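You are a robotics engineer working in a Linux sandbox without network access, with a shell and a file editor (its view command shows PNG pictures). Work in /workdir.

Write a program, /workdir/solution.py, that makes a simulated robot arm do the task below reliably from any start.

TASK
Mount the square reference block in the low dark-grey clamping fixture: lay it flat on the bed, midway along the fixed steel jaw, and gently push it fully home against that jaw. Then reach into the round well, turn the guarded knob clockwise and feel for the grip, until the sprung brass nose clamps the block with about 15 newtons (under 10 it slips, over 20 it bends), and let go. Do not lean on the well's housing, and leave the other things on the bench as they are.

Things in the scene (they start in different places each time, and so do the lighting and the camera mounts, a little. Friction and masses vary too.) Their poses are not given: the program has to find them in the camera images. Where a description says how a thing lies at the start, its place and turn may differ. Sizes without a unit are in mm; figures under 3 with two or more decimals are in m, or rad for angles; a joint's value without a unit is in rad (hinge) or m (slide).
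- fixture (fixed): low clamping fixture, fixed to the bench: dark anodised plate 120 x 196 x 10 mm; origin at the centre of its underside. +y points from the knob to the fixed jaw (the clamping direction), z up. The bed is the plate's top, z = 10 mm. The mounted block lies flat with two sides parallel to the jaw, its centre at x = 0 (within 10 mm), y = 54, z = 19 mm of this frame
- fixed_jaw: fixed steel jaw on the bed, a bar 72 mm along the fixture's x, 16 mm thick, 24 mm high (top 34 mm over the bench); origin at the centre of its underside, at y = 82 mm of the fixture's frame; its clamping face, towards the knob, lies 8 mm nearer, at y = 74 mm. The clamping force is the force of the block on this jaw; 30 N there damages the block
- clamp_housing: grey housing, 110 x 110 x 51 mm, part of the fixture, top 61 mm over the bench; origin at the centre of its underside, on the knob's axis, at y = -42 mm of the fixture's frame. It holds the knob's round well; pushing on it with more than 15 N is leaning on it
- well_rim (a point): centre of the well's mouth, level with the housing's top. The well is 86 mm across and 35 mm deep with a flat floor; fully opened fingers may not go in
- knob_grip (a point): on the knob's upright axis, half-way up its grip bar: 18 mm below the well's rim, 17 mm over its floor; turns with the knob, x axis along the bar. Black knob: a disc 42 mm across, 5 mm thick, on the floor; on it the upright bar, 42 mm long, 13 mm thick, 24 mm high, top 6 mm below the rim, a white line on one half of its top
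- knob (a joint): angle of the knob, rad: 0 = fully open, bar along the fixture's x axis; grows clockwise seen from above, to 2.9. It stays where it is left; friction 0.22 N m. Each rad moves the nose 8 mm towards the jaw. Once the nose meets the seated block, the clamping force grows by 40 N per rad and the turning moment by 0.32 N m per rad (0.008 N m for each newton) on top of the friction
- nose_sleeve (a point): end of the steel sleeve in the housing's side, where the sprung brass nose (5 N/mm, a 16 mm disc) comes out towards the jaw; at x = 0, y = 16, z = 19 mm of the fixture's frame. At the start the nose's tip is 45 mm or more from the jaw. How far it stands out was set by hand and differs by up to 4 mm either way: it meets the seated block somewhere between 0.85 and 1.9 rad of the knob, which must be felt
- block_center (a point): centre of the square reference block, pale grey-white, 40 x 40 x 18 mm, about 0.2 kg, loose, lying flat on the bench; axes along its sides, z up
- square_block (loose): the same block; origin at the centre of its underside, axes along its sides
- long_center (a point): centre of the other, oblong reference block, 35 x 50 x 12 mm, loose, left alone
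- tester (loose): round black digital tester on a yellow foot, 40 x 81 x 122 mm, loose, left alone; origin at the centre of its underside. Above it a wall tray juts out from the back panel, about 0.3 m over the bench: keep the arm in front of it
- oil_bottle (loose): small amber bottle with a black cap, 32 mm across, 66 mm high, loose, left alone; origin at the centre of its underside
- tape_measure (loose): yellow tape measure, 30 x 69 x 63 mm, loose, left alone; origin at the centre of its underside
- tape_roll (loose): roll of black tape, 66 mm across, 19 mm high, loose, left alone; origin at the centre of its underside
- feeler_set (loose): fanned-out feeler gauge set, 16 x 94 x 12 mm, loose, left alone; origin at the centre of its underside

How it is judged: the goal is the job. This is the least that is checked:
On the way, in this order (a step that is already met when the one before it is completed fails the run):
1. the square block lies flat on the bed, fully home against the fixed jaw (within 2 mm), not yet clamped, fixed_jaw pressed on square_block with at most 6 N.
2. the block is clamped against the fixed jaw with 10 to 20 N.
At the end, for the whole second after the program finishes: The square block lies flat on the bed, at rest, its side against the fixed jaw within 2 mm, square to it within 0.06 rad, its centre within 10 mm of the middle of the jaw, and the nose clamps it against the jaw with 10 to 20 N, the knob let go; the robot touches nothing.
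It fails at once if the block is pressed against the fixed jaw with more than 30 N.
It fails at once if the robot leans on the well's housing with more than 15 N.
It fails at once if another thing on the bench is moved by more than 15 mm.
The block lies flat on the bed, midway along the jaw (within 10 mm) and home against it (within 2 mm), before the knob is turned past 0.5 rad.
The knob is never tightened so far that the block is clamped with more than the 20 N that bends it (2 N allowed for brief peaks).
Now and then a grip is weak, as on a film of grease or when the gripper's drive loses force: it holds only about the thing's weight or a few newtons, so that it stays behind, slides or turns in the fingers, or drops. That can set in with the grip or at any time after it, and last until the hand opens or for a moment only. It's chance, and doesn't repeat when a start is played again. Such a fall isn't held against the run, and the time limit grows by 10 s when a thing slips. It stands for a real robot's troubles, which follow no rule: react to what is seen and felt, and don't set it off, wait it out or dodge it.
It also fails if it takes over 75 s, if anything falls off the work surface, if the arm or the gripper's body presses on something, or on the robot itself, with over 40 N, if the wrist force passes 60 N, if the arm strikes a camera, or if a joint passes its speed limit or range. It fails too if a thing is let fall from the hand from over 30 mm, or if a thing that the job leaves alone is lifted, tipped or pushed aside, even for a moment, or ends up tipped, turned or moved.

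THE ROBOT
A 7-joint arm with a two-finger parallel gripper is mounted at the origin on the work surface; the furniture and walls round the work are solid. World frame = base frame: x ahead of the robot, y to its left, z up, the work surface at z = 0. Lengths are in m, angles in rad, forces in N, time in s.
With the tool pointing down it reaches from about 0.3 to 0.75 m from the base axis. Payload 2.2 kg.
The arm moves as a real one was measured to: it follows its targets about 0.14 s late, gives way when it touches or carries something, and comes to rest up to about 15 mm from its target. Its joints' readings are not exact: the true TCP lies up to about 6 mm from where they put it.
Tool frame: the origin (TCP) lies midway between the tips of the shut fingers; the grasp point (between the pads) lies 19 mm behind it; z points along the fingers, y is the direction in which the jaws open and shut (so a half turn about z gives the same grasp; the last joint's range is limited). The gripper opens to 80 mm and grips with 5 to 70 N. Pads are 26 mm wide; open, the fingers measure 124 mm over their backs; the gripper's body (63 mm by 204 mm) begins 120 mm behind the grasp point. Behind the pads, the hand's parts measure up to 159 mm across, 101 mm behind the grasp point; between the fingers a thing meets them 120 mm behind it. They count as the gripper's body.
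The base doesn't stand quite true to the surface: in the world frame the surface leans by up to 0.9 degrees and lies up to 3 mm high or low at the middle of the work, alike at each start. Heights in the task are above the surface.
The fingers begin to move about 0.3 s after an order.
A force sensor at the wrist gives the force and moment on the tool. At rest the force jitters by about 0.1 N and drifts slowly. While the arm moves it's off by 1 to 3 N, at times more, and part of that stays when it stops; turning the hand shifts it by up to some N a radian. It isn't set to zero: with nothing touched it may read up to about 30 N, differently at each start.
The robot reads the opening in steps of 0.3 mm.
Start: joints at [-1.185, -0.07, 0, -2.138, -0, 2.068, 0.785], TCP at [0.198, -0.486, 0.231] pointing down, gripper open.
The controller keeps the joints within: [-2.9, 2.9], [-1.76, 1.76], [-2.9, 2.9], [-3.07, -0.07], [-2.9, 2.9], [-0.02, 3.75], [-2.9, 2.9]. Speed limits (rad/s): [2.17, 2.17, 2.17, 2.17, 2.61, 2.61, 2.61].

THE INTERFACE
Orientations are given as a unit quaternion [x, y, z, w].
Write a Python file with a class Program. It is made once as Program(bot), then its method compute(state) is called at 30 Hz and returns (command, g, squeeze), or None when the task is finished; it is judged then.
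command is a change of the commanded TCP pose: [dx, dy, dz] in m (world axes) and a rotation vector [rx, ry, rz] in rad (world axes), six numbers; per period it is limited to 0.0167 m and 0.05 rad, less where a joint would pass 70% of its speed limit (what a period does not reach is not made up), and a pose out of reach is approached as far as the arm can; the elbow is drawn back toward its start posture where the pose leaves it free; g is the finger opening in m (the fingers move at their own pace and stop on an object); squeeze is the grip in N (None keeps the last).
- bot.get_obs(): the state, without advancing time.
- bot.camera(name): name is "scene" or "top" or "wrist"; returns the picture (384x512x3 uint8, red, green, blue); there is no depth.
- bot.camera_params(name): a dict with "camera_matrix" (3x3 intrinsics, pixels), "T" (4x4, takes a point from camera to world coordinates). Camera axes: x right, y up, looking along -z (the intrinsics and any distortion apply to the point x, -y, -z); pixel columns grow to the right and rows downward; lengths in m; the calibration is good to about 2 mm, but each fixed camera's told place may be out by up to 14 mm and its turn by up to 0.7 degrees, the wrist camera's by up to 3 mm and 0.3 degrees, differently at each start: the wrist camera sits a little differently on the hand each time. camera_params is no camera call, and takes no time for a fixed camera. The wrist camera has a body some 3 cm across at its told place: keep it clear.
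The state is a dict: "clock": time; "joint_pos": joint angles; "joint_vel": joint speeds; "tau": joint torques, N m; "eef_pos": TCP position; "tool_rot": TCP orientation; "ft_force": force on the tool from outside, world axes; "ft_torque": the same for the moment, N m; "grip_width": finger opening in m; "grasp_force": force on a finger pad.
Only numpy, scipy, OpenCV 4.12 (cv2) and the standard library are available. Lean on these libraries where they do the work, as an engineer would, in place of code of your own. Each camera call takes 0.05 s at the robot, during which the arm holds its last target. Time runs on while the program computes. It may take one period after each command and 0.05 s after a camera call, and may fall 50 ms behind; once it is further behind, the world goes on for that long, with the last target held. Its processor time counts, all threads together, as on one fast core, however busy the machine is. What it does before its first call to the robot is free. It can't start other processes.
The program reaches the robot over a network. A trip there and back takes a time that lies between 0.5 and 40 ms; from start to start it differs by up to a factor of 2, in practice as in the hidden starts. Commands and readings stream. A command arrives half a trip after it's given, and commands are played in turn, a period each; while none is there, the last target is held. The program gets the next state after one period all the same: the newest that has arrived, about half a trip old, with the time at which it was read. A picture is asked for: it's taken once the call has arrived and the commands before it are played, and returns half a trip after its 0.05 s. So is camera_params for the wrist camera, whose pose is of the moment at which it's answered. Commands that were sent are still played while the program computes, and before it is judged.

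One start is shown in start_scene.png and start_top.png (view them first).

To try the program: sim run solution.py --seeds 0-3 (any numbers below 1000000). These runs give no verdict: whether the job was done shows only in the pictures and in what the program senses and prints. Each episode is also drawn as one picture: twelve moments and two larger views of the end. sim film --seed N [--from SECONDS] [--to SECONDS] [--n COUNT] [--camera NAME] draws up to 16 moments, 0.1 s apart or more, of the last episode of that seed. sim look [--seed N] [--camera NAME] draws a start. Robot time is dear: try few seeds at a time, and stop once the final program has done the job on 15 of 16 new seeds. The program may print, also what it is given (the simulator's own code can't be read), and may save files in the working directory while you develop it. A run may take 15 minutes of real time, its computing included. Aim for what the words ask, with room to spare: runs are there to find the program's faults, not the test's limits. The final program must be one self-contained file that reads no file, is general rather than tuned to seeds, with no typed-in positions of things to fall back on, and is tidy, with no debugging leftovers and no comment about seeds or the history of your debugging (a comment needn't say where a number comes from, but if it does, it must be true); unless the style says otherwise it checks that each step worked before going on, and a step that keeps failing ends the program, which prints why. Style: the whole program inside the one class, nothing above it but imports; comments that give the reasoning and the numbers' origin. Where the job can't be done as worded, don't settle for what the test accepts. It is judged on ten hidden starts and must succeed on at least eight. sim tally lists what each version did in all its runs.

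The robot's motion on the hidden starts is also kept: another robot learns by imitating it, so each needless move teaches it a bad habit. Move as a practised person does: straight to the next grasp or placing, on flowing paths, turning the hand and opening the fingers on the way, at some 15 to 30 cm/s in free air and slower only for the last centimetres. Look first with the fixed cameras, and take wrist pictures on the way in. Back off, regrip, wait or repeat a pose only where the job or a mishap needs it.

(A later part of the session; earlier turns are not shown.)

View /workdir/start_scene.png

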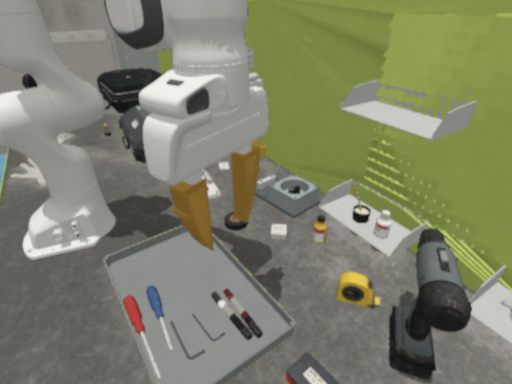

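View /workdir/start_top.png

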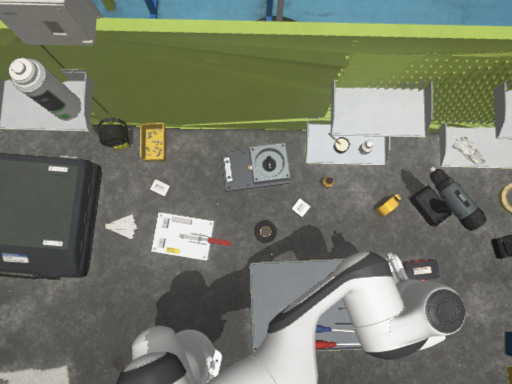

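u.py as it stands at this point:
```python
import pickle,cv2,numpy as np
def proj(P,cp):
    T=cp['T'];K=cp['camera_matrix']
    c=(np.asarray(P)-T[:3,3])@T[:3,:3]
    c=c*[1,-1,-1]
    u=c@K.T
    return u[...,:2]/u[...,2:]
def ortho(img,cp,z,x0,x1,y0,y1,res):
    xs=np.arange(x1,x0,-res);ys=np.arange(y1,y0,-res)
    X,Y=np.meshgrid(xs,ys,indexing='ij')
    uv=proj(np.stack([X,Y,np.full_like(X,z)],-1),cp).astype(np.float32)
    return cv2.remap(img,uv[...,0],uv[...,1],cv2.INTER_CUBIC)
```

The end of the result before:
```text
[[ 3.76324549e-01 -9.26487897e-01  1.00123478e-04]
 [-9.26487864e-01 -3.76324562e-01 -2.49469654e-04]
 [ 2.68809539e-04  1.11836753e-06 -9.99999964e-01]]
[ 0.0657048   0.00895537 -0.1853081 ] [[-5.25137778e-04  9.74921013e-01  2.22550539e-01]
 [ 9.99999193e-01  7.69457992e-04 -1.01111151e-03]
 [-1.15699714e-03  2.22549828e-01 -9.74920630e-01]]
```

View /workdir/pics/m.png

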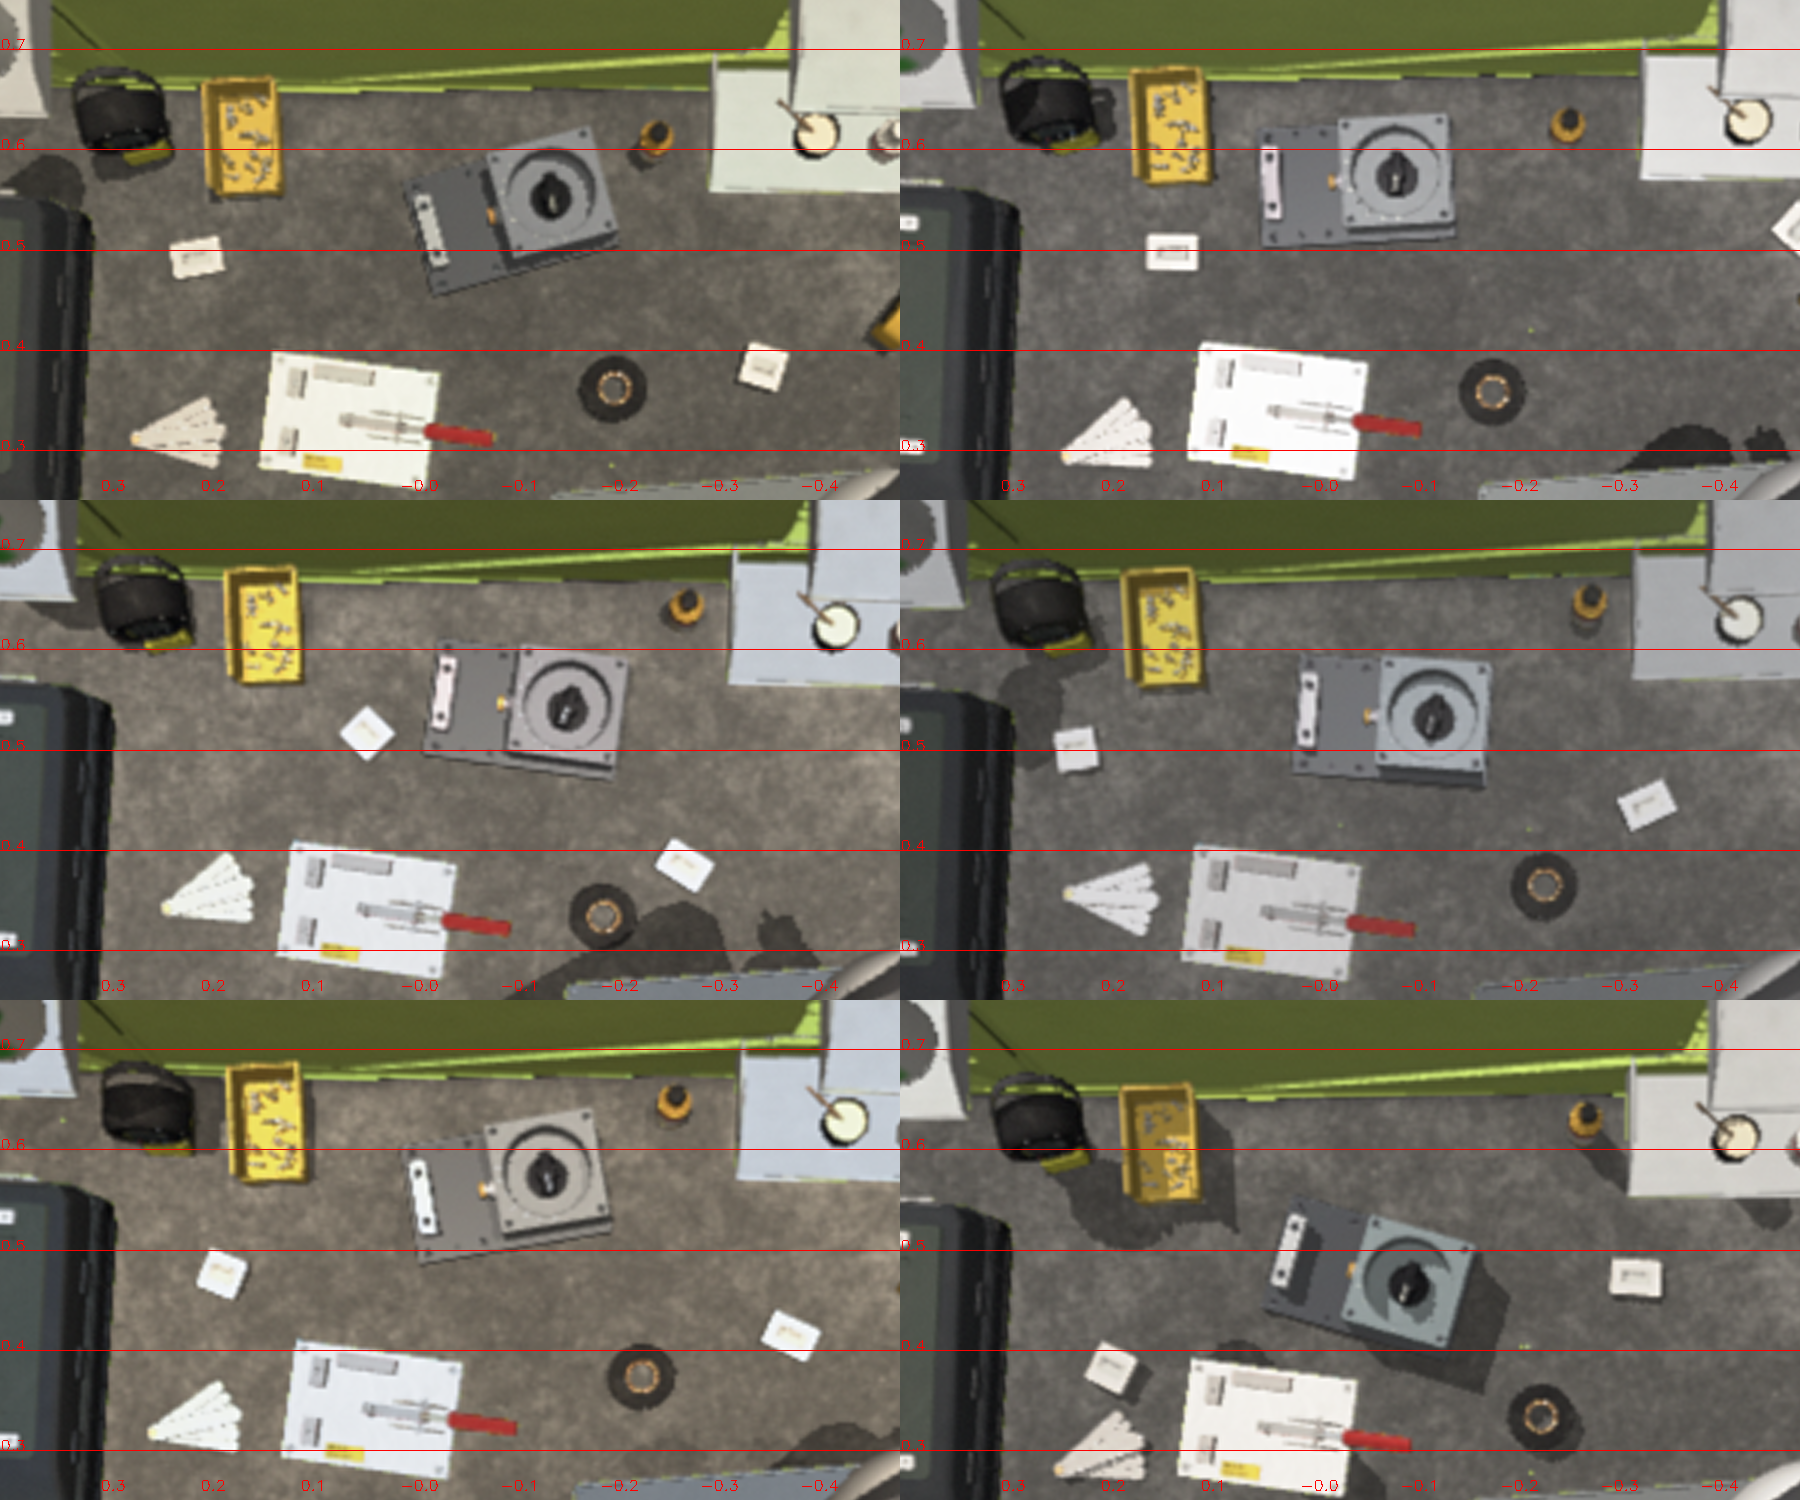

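```bash
cd /workdir; cat > det.py <<'E'
from u import *
import time
def plan(img,cp,z,res):
    xs=np.arange(0.2,0.72,res);ys=np.arange(-0.58,0.42,res)
    X,Y=np.meshgrid(xs,ys)
    uv=proj(np.stack([X,Y,np.full_like(X,z)],-1),cp).astype(np.float32)
    return cv2.remap(img,uv[...,0],uv[...,1],cv2.INTER_LINEAR),np.array([xs[0],ys[0]])
def fixture(img,cp):
    res=0.003
    g,o=plan(img,cp,0.04,res)
    g=np.log(g.mean(2).astype(np.float32)+20)
    def disc(r0,r1):
        a=np.arange(-20,21)*res;d=np.hypot(*np.meshgrid(a,a));k=((d>=r0)&(d<=r1)).astype(np.float32);return k/k.sum()
    s=cv2.filter2D(g,-1,disc(0.027,0.052)-disc(0,0.018))
    peaks=np.argwhere((s==cv2.dilate(s,np.ones((11,11))))&(s>0.25))
    out=[]
    yaw=np.radians(np.arange(0,360,2.))
    gx,gy=np.meshgrid(np.arange(-.033,.034,.006),[-.004,0,.004]);jaw=np.c_[gx.ravel(),gy.ravel()+.124]
    gx,gy=np.meshgrid(np.arange(-.04,.041,.008),[.085,.095,.105,.138]);bed=np.c_[gx.ravel(),gy.ravel()]
    for r,c in peaks:
        def samp(p):
            u=c+(np.cos(yaw)[:,None]*p[:,0]-np.sin(yaw)[:,None]*p[:,1])/res
            v=r+(np.sin(yaw)[:,None]*p[:,0]+np.cos(yaw)[:,None]*p[:,1])/res
            return cv2.remap(g,u.astype(np.float32),v.astype(np.float32),cv2.INTER_LINEAR,borderMode=cv2.BORDER_REPLICATE)
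        b=samp(bed)
        sc=samp(jaw).mean(1)-b.mean(1)-b.std(1)
        i=sc.argmax()
        out.append((min(sc[i],s[r,c]),s[r,c],sc[i],*(o+np.array([c,r])*res),yaw[i]))
    return sorted(out)[::-1]
def blocks(img,cp):
    res=0.001
    g,o=plan(img,cp,0.018,res)
    g=g.min(2)
    bench=np.median(g)
    out=[]
    m=(g>bench*1.55).astype(np.uint8)
    cs,_=cv2.findContours(m,cv2.RETR_EXTERNAL,cv2.CHAIN_APPROX_NONE)
    for c in cs:
        A=cv2.contourArea(c)
        if 900<A<2800:
            (u,v),(w,h),a=cv2.minAreaRect(c)
            if A/w/h>0.8: out.append((*(o+np.array([u,v])*res),w,h,a,A/w/h))
    return out
if __name__=='__main__':
  np.set_printoptions(precision=3,suppress=True,linewidth=150)
  for s in range(12):
    D=pickle.load(open(f'd/start{s}.pkl','rb'))
    t=time.time();f=fixture(*D['top']);t1=time.time();b=blocks(*D['top'])
    print(s,t1-t,time.time()-t1);print(np.array(f[:2]));print(np.array(b))
E
python3 det.py
```

```text
0 0.06585550308227539 0.23218011856079102
[[ 0.462  0.958  0.462  0.5   -0.163  5.969]
 [ 0.255  0.255  0.301  0.404  0.218  2.932]]
[[ 0.472  0.164 53.033 37.477 45.     0.947]
 [ 0.541 -0.041 18.508 75.582 72.759  0.877]
 [ 0.488 -0.296 42.153 42.71  68.199  0.928]]
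1 0.04759573936462402 0.14489483833312988
[[ 0.413  0.862  0.413  0.548 -0.151  0.279]
 [ 0.094  0.472  0.094  0.605  0.284  3.037]]
[[ 0.493  0.203 37.248 52.889 10.008  0.899]
 [ 0.384 -0.363 42.359 41.857 72.474  0.924]]
2 0.05058717727661133 0.08892440795898438
[[ 0.416  0.899  0.416  0.539 -0.13   6.039]
 [ 0.307  0.367  0.307  0.65   0.089  2.618]]
[[ 0.511  0.174 53.48  38.076 80.91   0.909]
 [ 0.45  -0.243 42.479 42.196 77.276  0.914]]
3 0.04991030693054199 0.0922079086303711
[[ 0.362  0.661  0.362  0.569 -0.097  0.035]
 [ 0.282  0.282  0.302  0.338  0.215  3.037]]
[[ 0.498  0.128 52.    36.    90.     0.976]
 [ 0.568  0.029 73.814 18.639  3.691  0.836]
 [ 0.522 -0.499 43.253 43.186 47.726  0.936]]
4 0.0403895378112793 0.09592175483703613
[[ 0.414  1.002  0.414  0.527 -0.127  6.039]
 [ 0.017  0.598  0.017  0.236  0.317  3.91 ]]
[[ 0.504  0.124 51.093 36.611 79.992  0.914]
 [ 0.496 -0.237 41.526 41.096 47.49   0.933]]
5 0.04268956184387207 0.05918693542480469
[[ 0.388  0.712  0.388  0.536 -0.166  6.144]
 [ 0.296  0.388  0.296  0.308 -0.376  2.164]]
[[ 0.517  0.033 41.012 41.719 45.     0.95 ]
 [ 0.558 -0.043 17.866 72.711 82.03   0.848]
 [ 0.385 -0.284 51.066 36.99  57.095  0.927]]
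6 0.029522418975830078 0.06659054756164551
[[ 0.371  0.69   0.371  0.527 -0.136  6.213]
 [ 0.13   0.27   0.13   0.464 -0.103  0.942]]
[[ 0.501  0.223 41.719 41.578  8.13   0.9  ]
 [ 0.541 -0.008 18.062 74.315 85.764  0.873]
 [ 0.446 -0.346 36.507 51.602 24.905  0.927]]
7 0.03175663948059082 0.059777021408081055
[[ 0.364  0.77   0.364  0.545 -0.145  6.109]
 [ 0.282  0.282  0.296  0.338  0.227  3.072]]
[[ 0.497  0.141 51.861 36.999 71.565  0.926]
 [ 0.38  -0.325 42.19  42.19  34.992  0.928]]
8 0.03263735771179199 0.06425261497497559
[[ 0.451  0.787  0.451  0.569 -0.148  0.175]
 [ 0.103  0.621  0.103  0.527  0.296  2.758]]
[[ 0.476  0.178 42.846 42.846 67.38   0.919]
 [ 0.553 -0.022 75.788 19.563  9.462  0.846]
 [ 0.414 -0.39  52.452 36.931 64.537  0.931]]
9 0.035462379455566406 0.06813287734985352
[[ 0.327  0.687  0.327  0.518 -0.181  0.175]
 [ 0.198  0.479  0.198  0.542  0.308  2.653]]
[[ 0.479  0.208 42.095 42.571 25.346  0.921]
 [ 0.503 -0.058 76.156 20.964  9.039  0.819]
 [ 0.46  -0.362 52.118 36.981 49.185  0.938]]
10 0.030749797821044922 0.06996965408325195
[[ 0.378  0.701  0.378  0.515 -0.211  6.074]
 [ 0.181  0.362  0.181  0.341  0.14   4.887]]
[[ 0.471  0.164 52.737 36.582 68.199  0.915]
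 [ 0.544 -0.091 18.043 73.74  78.69   0.826]
 [ 0.394 -0.204 42.349 42.517 38.157  0.935]]
11 0.03864026069641113 0.0607147216796875
[[ 0.571  0.878  0.571  0.464 -0.109  6.039]
 [ 0.237  0.255  0.237  0.329  0.218  3.002]]
[[ 0.383  0.189 41.851 42.047 64.44   0.934]
 [ 0.5    0.012 18.199 74.327 73.301  0.875]
 [ 0.473 -0.334 52.    37.    90.     0.905]]
```

```bash
cd /workdir; (sed -n 1,8p u.py; sed -n '2,/^if __name__/p' det.py | head -n -1; cat <<'E'
from scipy.spatial.transform import Rotation as R
class Program:
    def __init__(s,bot):
        s.bot=bot;s.g=s.run();s.log=[];s.pics=[];s.open=0.08
    def compute(s,st):
        s.st=st
        try: return next(s.g)
        except StopIteration:
            pickle.dump((s.log,s.pics),open(f'/workdir/d/e{s.id}.pkl','wb'));print('id',s.id);return None
    def pic(s):
        t0=s.bot.get_obs()['clock'];im=s.bot.camera('wrist');o1=s.bot.get_obs();cp=s.bot.camera_params('wrist');o2=s.bot.get_obs()
        s.pics.append((im,cp,t0,o1,o2,s.st))
    def move(s,p,yaw,T,hold=20,pics=()):
        a=s.c.copy();b=np.r_[p,yaw];n=int(T*30)
        for i in range(1,n+hold+1):
            x=min(i/n,1);c=a+(b-a)*(10*x**3-15*x**4+6*x**5);d=c-s.c;s.c=c
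            s.log.append((s.st,c))
            if i in pics: s.pic()
            yield np.r_[d[:3],0,0,d[3]],s.open,20
        s.pic()
    def run(s):
        im=s.bot.camera('top');cp=s.bot.camera_params('top');s.id='%06d'%(abs(cp['T'][0,3])*1e8%1e6)
        f=fixture(im,cp)[0];k=np.array(f[3:5]);th=(f[5]+np.pi)%(2*np.pi)-np.pi
        b=min(blocks(im,cp),key=lambda b:abs(b[2]-42)+abs(b[3]-42))
        s.c=np.r_[s.st['eef_pos'],-1.185]
        by=(np.radians(b[4])+np.pi/4)%(np.pi/2)-np.pi/4
        yield from s.move([b[0],b[1],0.14],by,2.2,pics=(45,))
        yield from s.move([b[0],b[1],0.06],by,0.8,pics=(10,))
        yield from s.move([b[0],b[1],0.14],by,0.8,hold=0)
        ey=np.array([-np.sin(th),np.cos(th)]);ex=np.array([np.cos(th),np.sin(th)])
        p=k+ey*0.096-ex*0.04
        yield from s.move([*p,0.14],th+np.pi/2,2.2,pics=(40,))
        yield from s.move([*p,0.08],th+np.pi/2,0.8)
        for i in range(4):
            yield from s.move([*(p+ey*0.002*(i+1)),0.08],th+np.pi/2,0.3,hold=8)
        s.open=0.026
        yield from s.move([*(k-ex*0.04),0.11],th+np.pi,2.)
        yield from s.move([*(k-ex*0.04),0.11],th+np.pi-2.3,4.)
        yield from s.move([*(k-ex*0.04),0.11],th,1.)
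E
) > ex1.py; sim run ex1.py --seeds 3,11
```

```text
seed 3: stopped at 0.00 s: the program stopped with an error, or used up its computing time (0.0 s)
  peaks (forces smoothed over 0.04 s; joint_speed as a share of its limit): {'wrist_N': 0.0, 'joint_speed': 0.0}
  printed:
    Traceback (most recent call last):
      File "/workdir/ex1.py", line 9
        import time
        ^^^^^^
    IndentationError: expected an indented block after function definition on line 8
seed 11: stopped at 0.00 s: the program stopped with an error, or used up its computing time (0.0 s)
  peaks (forces smoothed over 0.04 s; joint_speed as a share of its limit): {'wrist_N': 0.0, 'joint_speed': 0.0}
  printed:
    Traceback (most recent call last):
      File "/workdir/ex1.py", line 9
        import time
        ^^^^^^
    IndentationError: expected an indented block after function definition on line 8
2 run
```

```bash
cd /workdir; sed -i 8d ex1.py; python3 -m py_compile ex1.py && sim run ex1.py --seeds 3,11
```

```text
seed 3: stopped at 6.95 s: the arm or the gripper's body pressed on something with over 40 N (gripper body/arm wrist3 on tray_2_c2) (6.95 s, 0.13 s of it while the program computed)
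  peaks (forces smoothed over 0.04 s; joint_speed as a share of its limit): {'wrist_N': 44.77, 'joint_speed': 0.4}
seed 11: ran (24.07 s, 0.23 s of it while the program computed)
  peaks (forces smoothed over 0.04 s; joint_speed as a share of its limit): {'wrist_N': 3.76, 'joint_speed': 0.68}
  printed:
    id 473377
seed 3 drawn, picture: /workdir/pics/film_24_3.png
seed 11 drawn, picture: /workdir/pics/film_24_11.png
2 run
```

View /workdir/pics/film_24_3.png

```bash
cd /workdir; python3 - <<'E'
from u import *
log,pics=pickle.load(open('d/e473377.pkl','rb'))
ims=[p[0][...,::-1] for p in pics]
print(len(ims))
ims=[ims[i] for i in (0,1,2,3,5,6,7,12,13)]
cv2.imwrite('pics/m.png',np.vstack([np.hstack(ims[i:i+3]) for i in range(0,9,3)]))
E
```

View /workdir/pics/m.png

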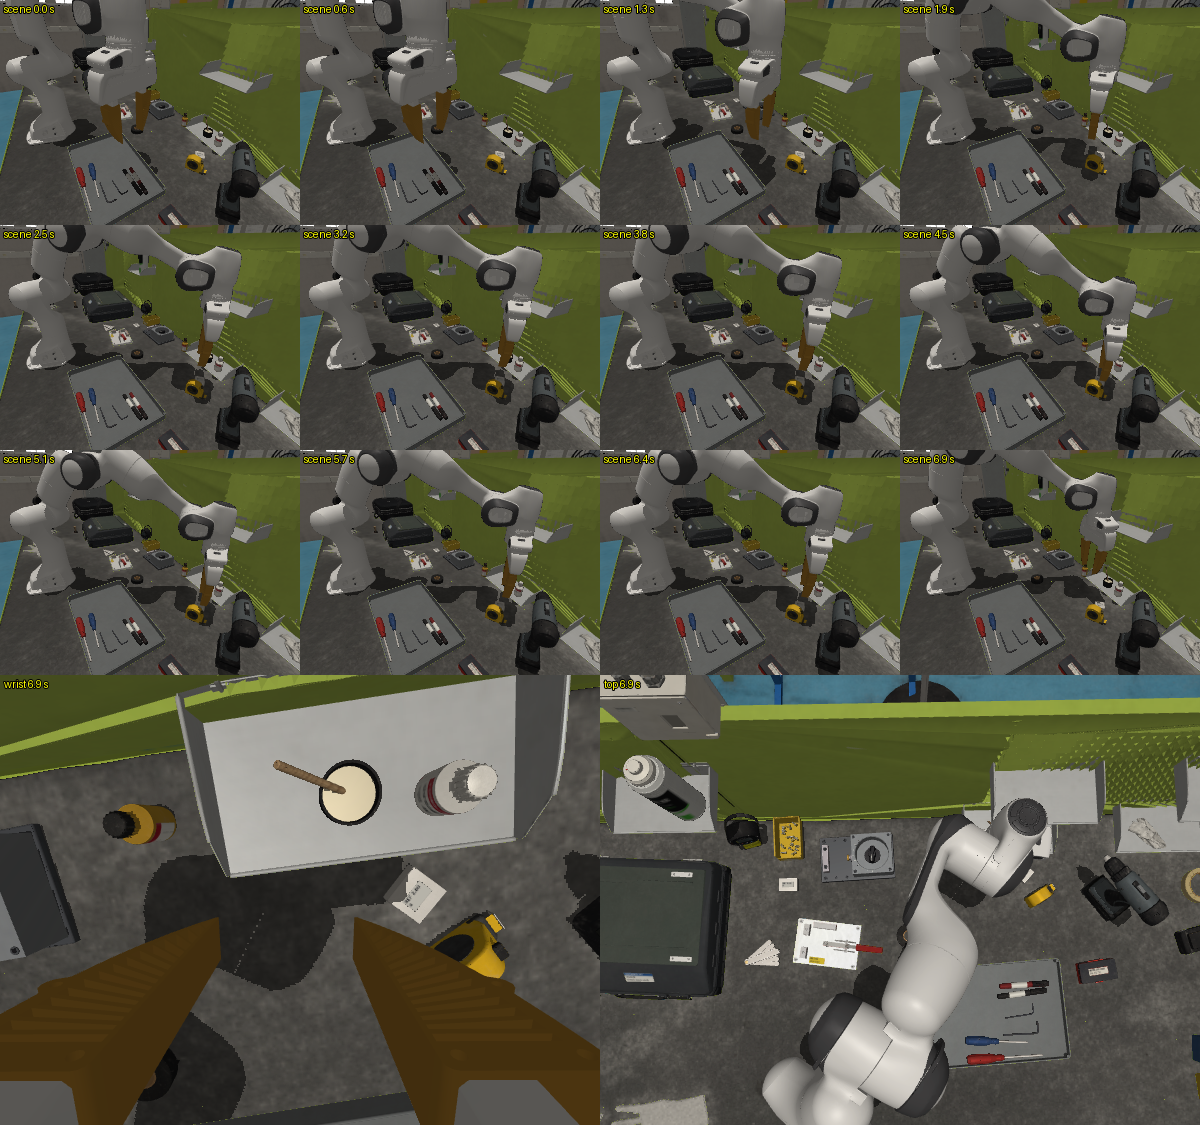

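```text
15
```

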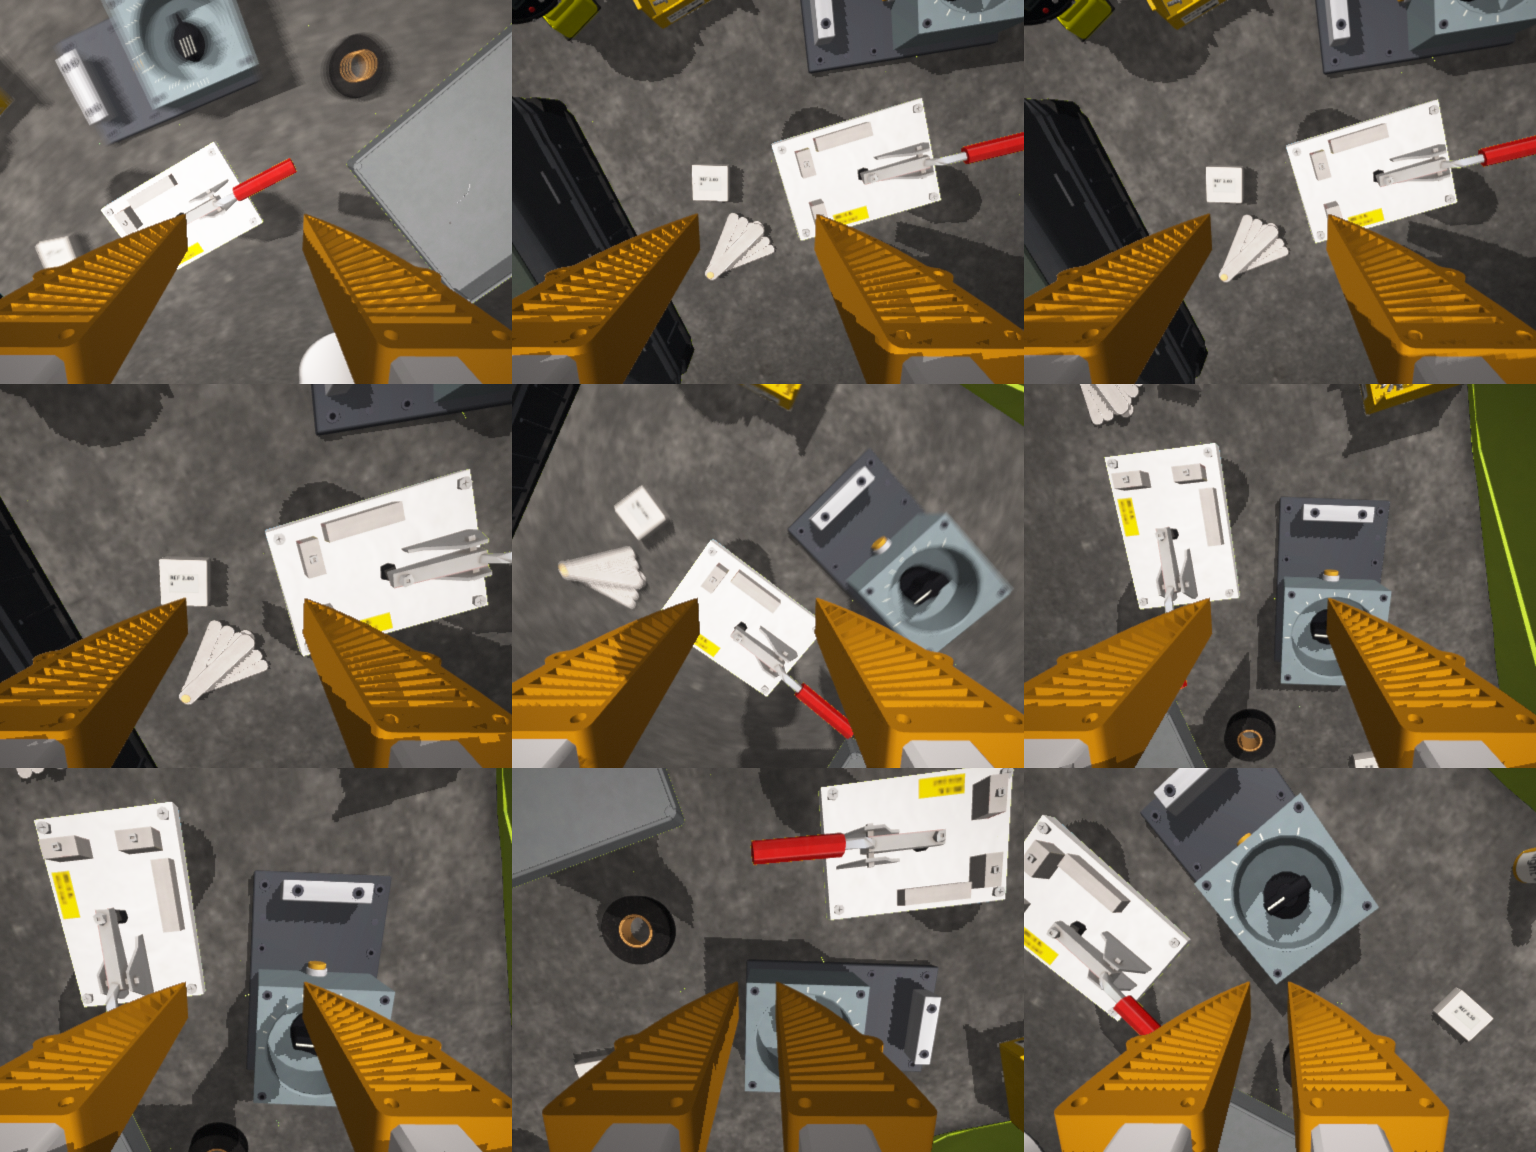

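```bash
cd /workdir; cat >> u.py <<'E'
from scipy.spatial.transform import Rotation as R
np.set_printoptions(precision=4,suppress=True,linewidth=170)
def plot(panels,fn='pics/p.png',W=1500,H=220):
    out=[]
    cols=[(0,0,255),(0,160,0),(255,0,0),(0,160,200),(200,0,200),(0,0,0),(150,150,0)]
    for name,x,Y in panels:
        Y=np.asarray(Y,float).reshape(len(x),-1);x=np.asarray(x)
        im=np.full((H,W,3),255,np.uint8);lo,hi=np.nanmin(Y),np.nanmax(Y);hi+=1e-9
        fx=lambda v:60+(v-x.min())/(np.ptp(x)+1e-9)*(W-70);fy=lambda v:H-15-(v-lo)/(hi-lo)*(H-30)
        def ticks(a,b,n):
            s=10**np.floor(np.log10((b-a)/n));s*=min([1,2,5,10],key=lambda m:abs((b-a)/s/m-n));return np.arange(np.ceil(a/s)*s,b,s)
        for v in ticks(lo,hi,6): cv2.line(im,(60,int(fy(v))),(W,int(fy(v))),(225,)*3);cv2.putText(im,'%.4g'%round(v,8),(0,int(fy(v))+4),0,.4,(0,0,0))
        for v in ticks(x.min(),x.max(),20): cv2.line(im,(int(fx(v)),0),(int(fx(v)),H-12),(225,)*3);cv2.putText(im,'%.4g'%round(v,8),(int(fx(v))-8,H-2),0,.4,(0,0,0))
        for j in range(Y.shape[1]): cv2.polylines(im,[np.c_[fx(x),fy(Y[:,j])].astype(np.int32)],False,cols[j%7],1,cv2.LINE_AA)
        cv2.putText(im,name,(70,14),0,.5,(0,0,0));out.append(im)
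    cv2.imwrite(fn,np.vstack(out))
E
python3 - <<'E'
from u import *
log,pics=pickle.load(open('d/e473377.pkl','rb'))
t=np.array([l[0]['clock'] for l in log]);c=np.array([l[1] for l in log])
G=lambda k:np.array([l[0][k] for l in log])
Rm=R.from_quat(G('tool_rot')).as_matrix();yaw=np.unwrap(np.arctan2(Rm[:,1,0],Rm[:,0,0]))
cd=np.stack([np.interp(t-0.17,t,c[:,i]) for i in range(4)],1)
plot([('cmd',t,c[:,:3]),('err mm',t,(G('eef_pos')-cd[:,:3])*1e3),('yawerr, tilt',t,np.c_[yaw-cd[:,3],Rm[:,0,2],Rm[:,1,2]]),('q',t,G('joint_pos')),('F',t,G('ft_force')-G('ft_force')[0]),('M',t,G('ft_torque')-G('ft_torque')[0]),('w',t,G('grip_width'))])
for p in pics: print(p[5]['clock'],p[2],p[3]['clock'],p[4]['clock'], (lambda st:(R.from_quat(st['tool_rot']).inv().apply(p[1]['T'][:3,3]-st['eef_pos'])))(p[4]))
print(np.diff(t)[:20])
E
```

View /workdir/pics/p.png

```text
1.7583 1.7583 1.8417 1.875 [ 0.0657  0.009  -0.1853]
3.275 3.275 3.35 3.3833 [ 0.0657  0.009  -0.1853]
3.6833 3.6833 3.7667 3.8 [ 0.0657  0.009  -0.1853]
4.9667 4.9667 5.05 5.0833 [ 0.0657  0.009  -0.1853]
5.8833 5.8833 5.9667 6.0 [ 0.0657  0.009  -0.1853]
7.3 7.3 7.375 7.4083 [ 0.0657  0.009  -0.1853]
8.975 8.975 9.0583 9.0917 [ 0.0657  0.009  -0.1853]
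10.5583 10.5583 10.6417 10.675 [ 0.0657  0.009  -0.1853]
11.2417 11.2417 11.325 11.3583 [ 0.0657  0.009  -0.1853]
11.925 11.925 12.0 12.0333 [ 0.0657  0.009  -0.1853]
12.6 12.6 12.6833 12.7167 [ 0.0657  0.009  -0.1853]
13.2833 13.2833 13.3667 13.4 [ 0.0657  0.009  -0.1853]
16.0667 16.0667 16.15 16.1833 [ 0.0657  0.009  -0.1853]
20.85 20.85 20.9333 20.9667 [ 0.0657  0.009  -0.1853]
22.6333 22.6333 22.7167 22.75 [ 0.0657  0.009  -0.1853]
[0.325  0.0333 0.0334 0.0333 0.0333 0.0334 0.0333 0.0333 0.0334 0.0333 0.0333 0.0334 0.0333 0.0333 0.0334 0.0333 0.0333 0.0334 0.0333 0.0333]
```

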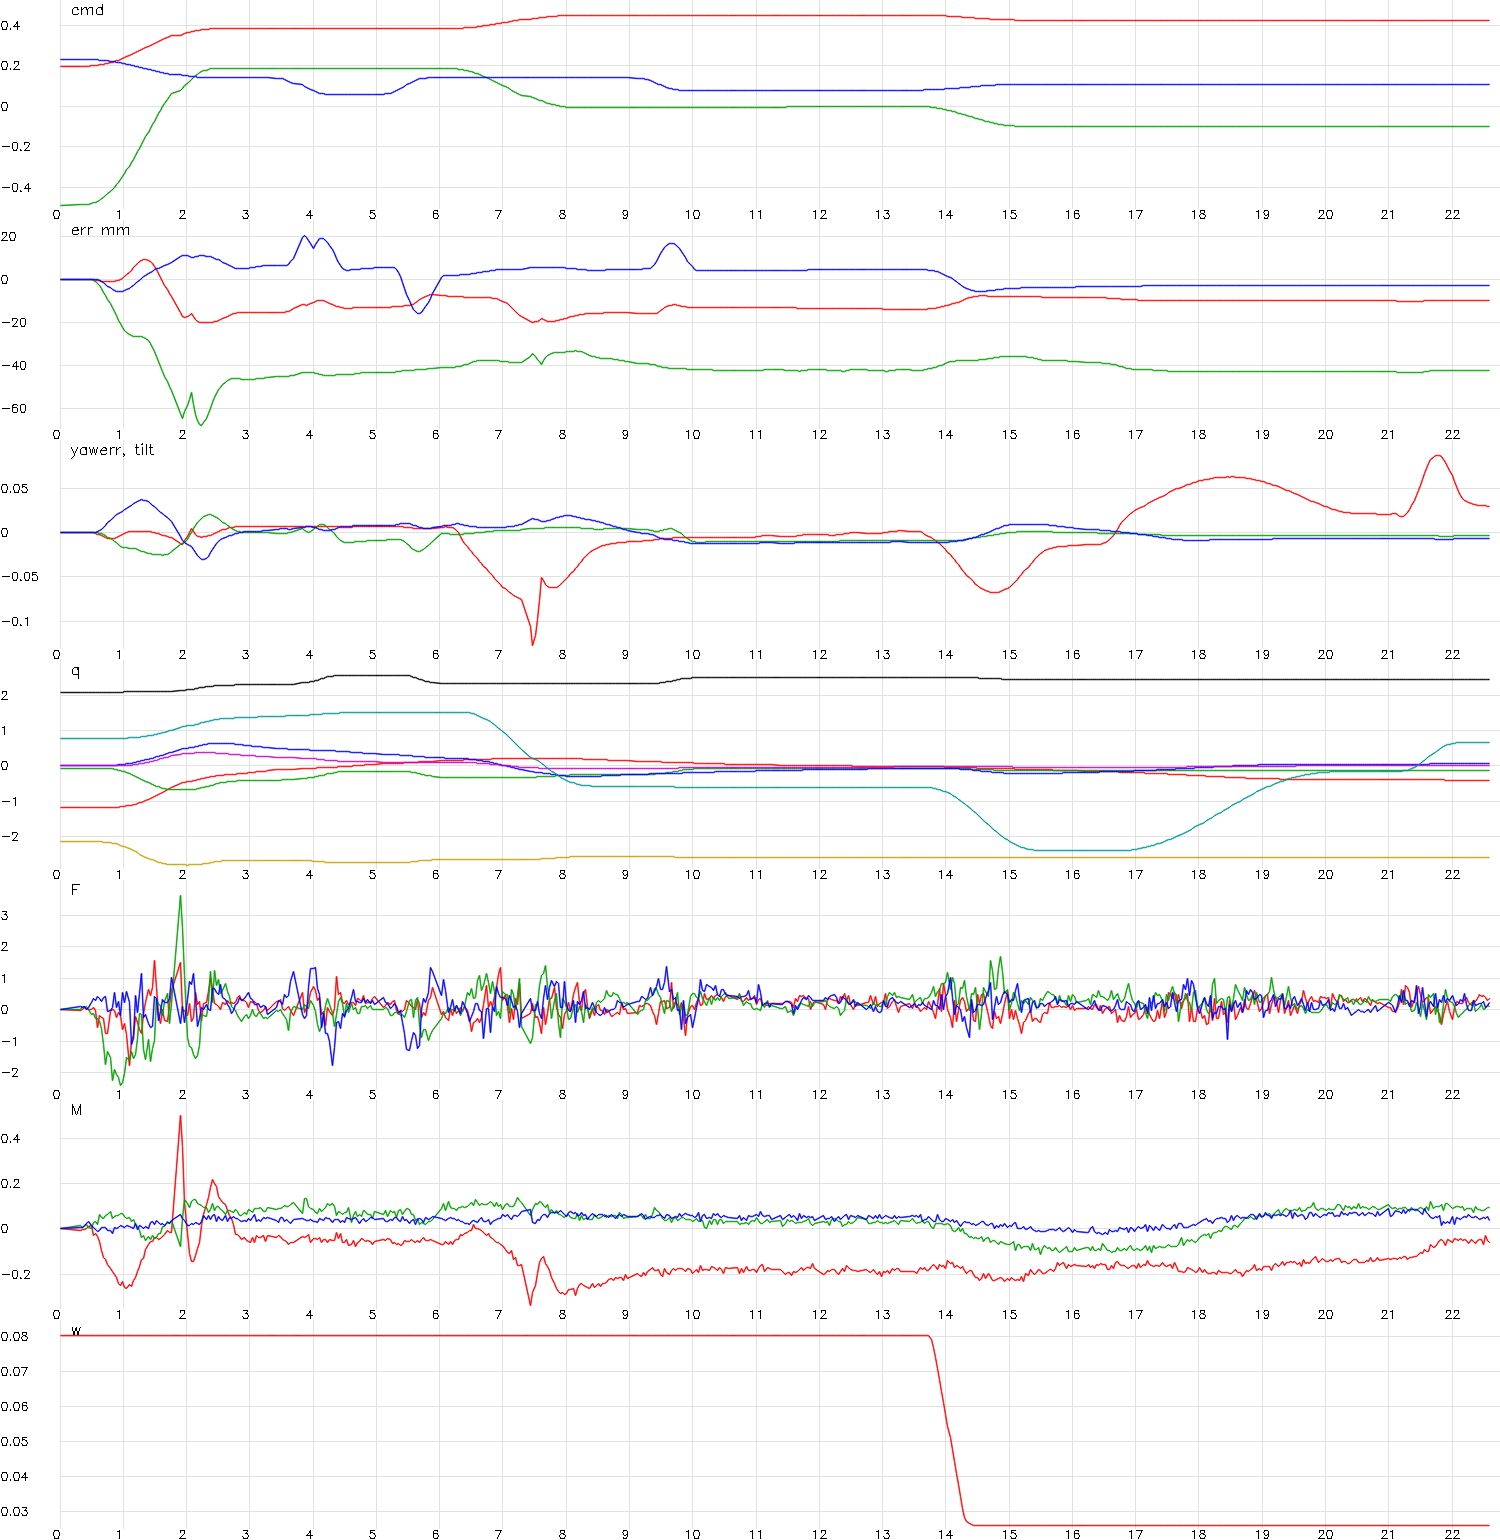

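```bash
cd /workdir; python3 - <<'E'
from u import *
D=pickle.load(open('d/start0.pkl','rb'))
for c in('top','scene'):
    im=cv2.resize(D[c][0][...,::-1],None,fx=3,fy=3,interpolation=cv2.INTER_CUBIC)
    for u in range(0,512,50): cv2.putText(im,str(u),(u*3,12),0,.45,(0,0,255));cv2.line(im,(u*3+1,0),(u*3+1,1152),(0,0,255))
    for v in range(0,384,50): cv2.putText(im,str(v),(0,v*3),0,.45,(0,0,255));cv2.line(im,(0,v*3+1),(1536,v*3+1),(0,0,255))
    cv2.imwrite(f'pics/{c}.png',im)
E
```

View /workdir/pics/top.png

View /workdir/pics/scene.png

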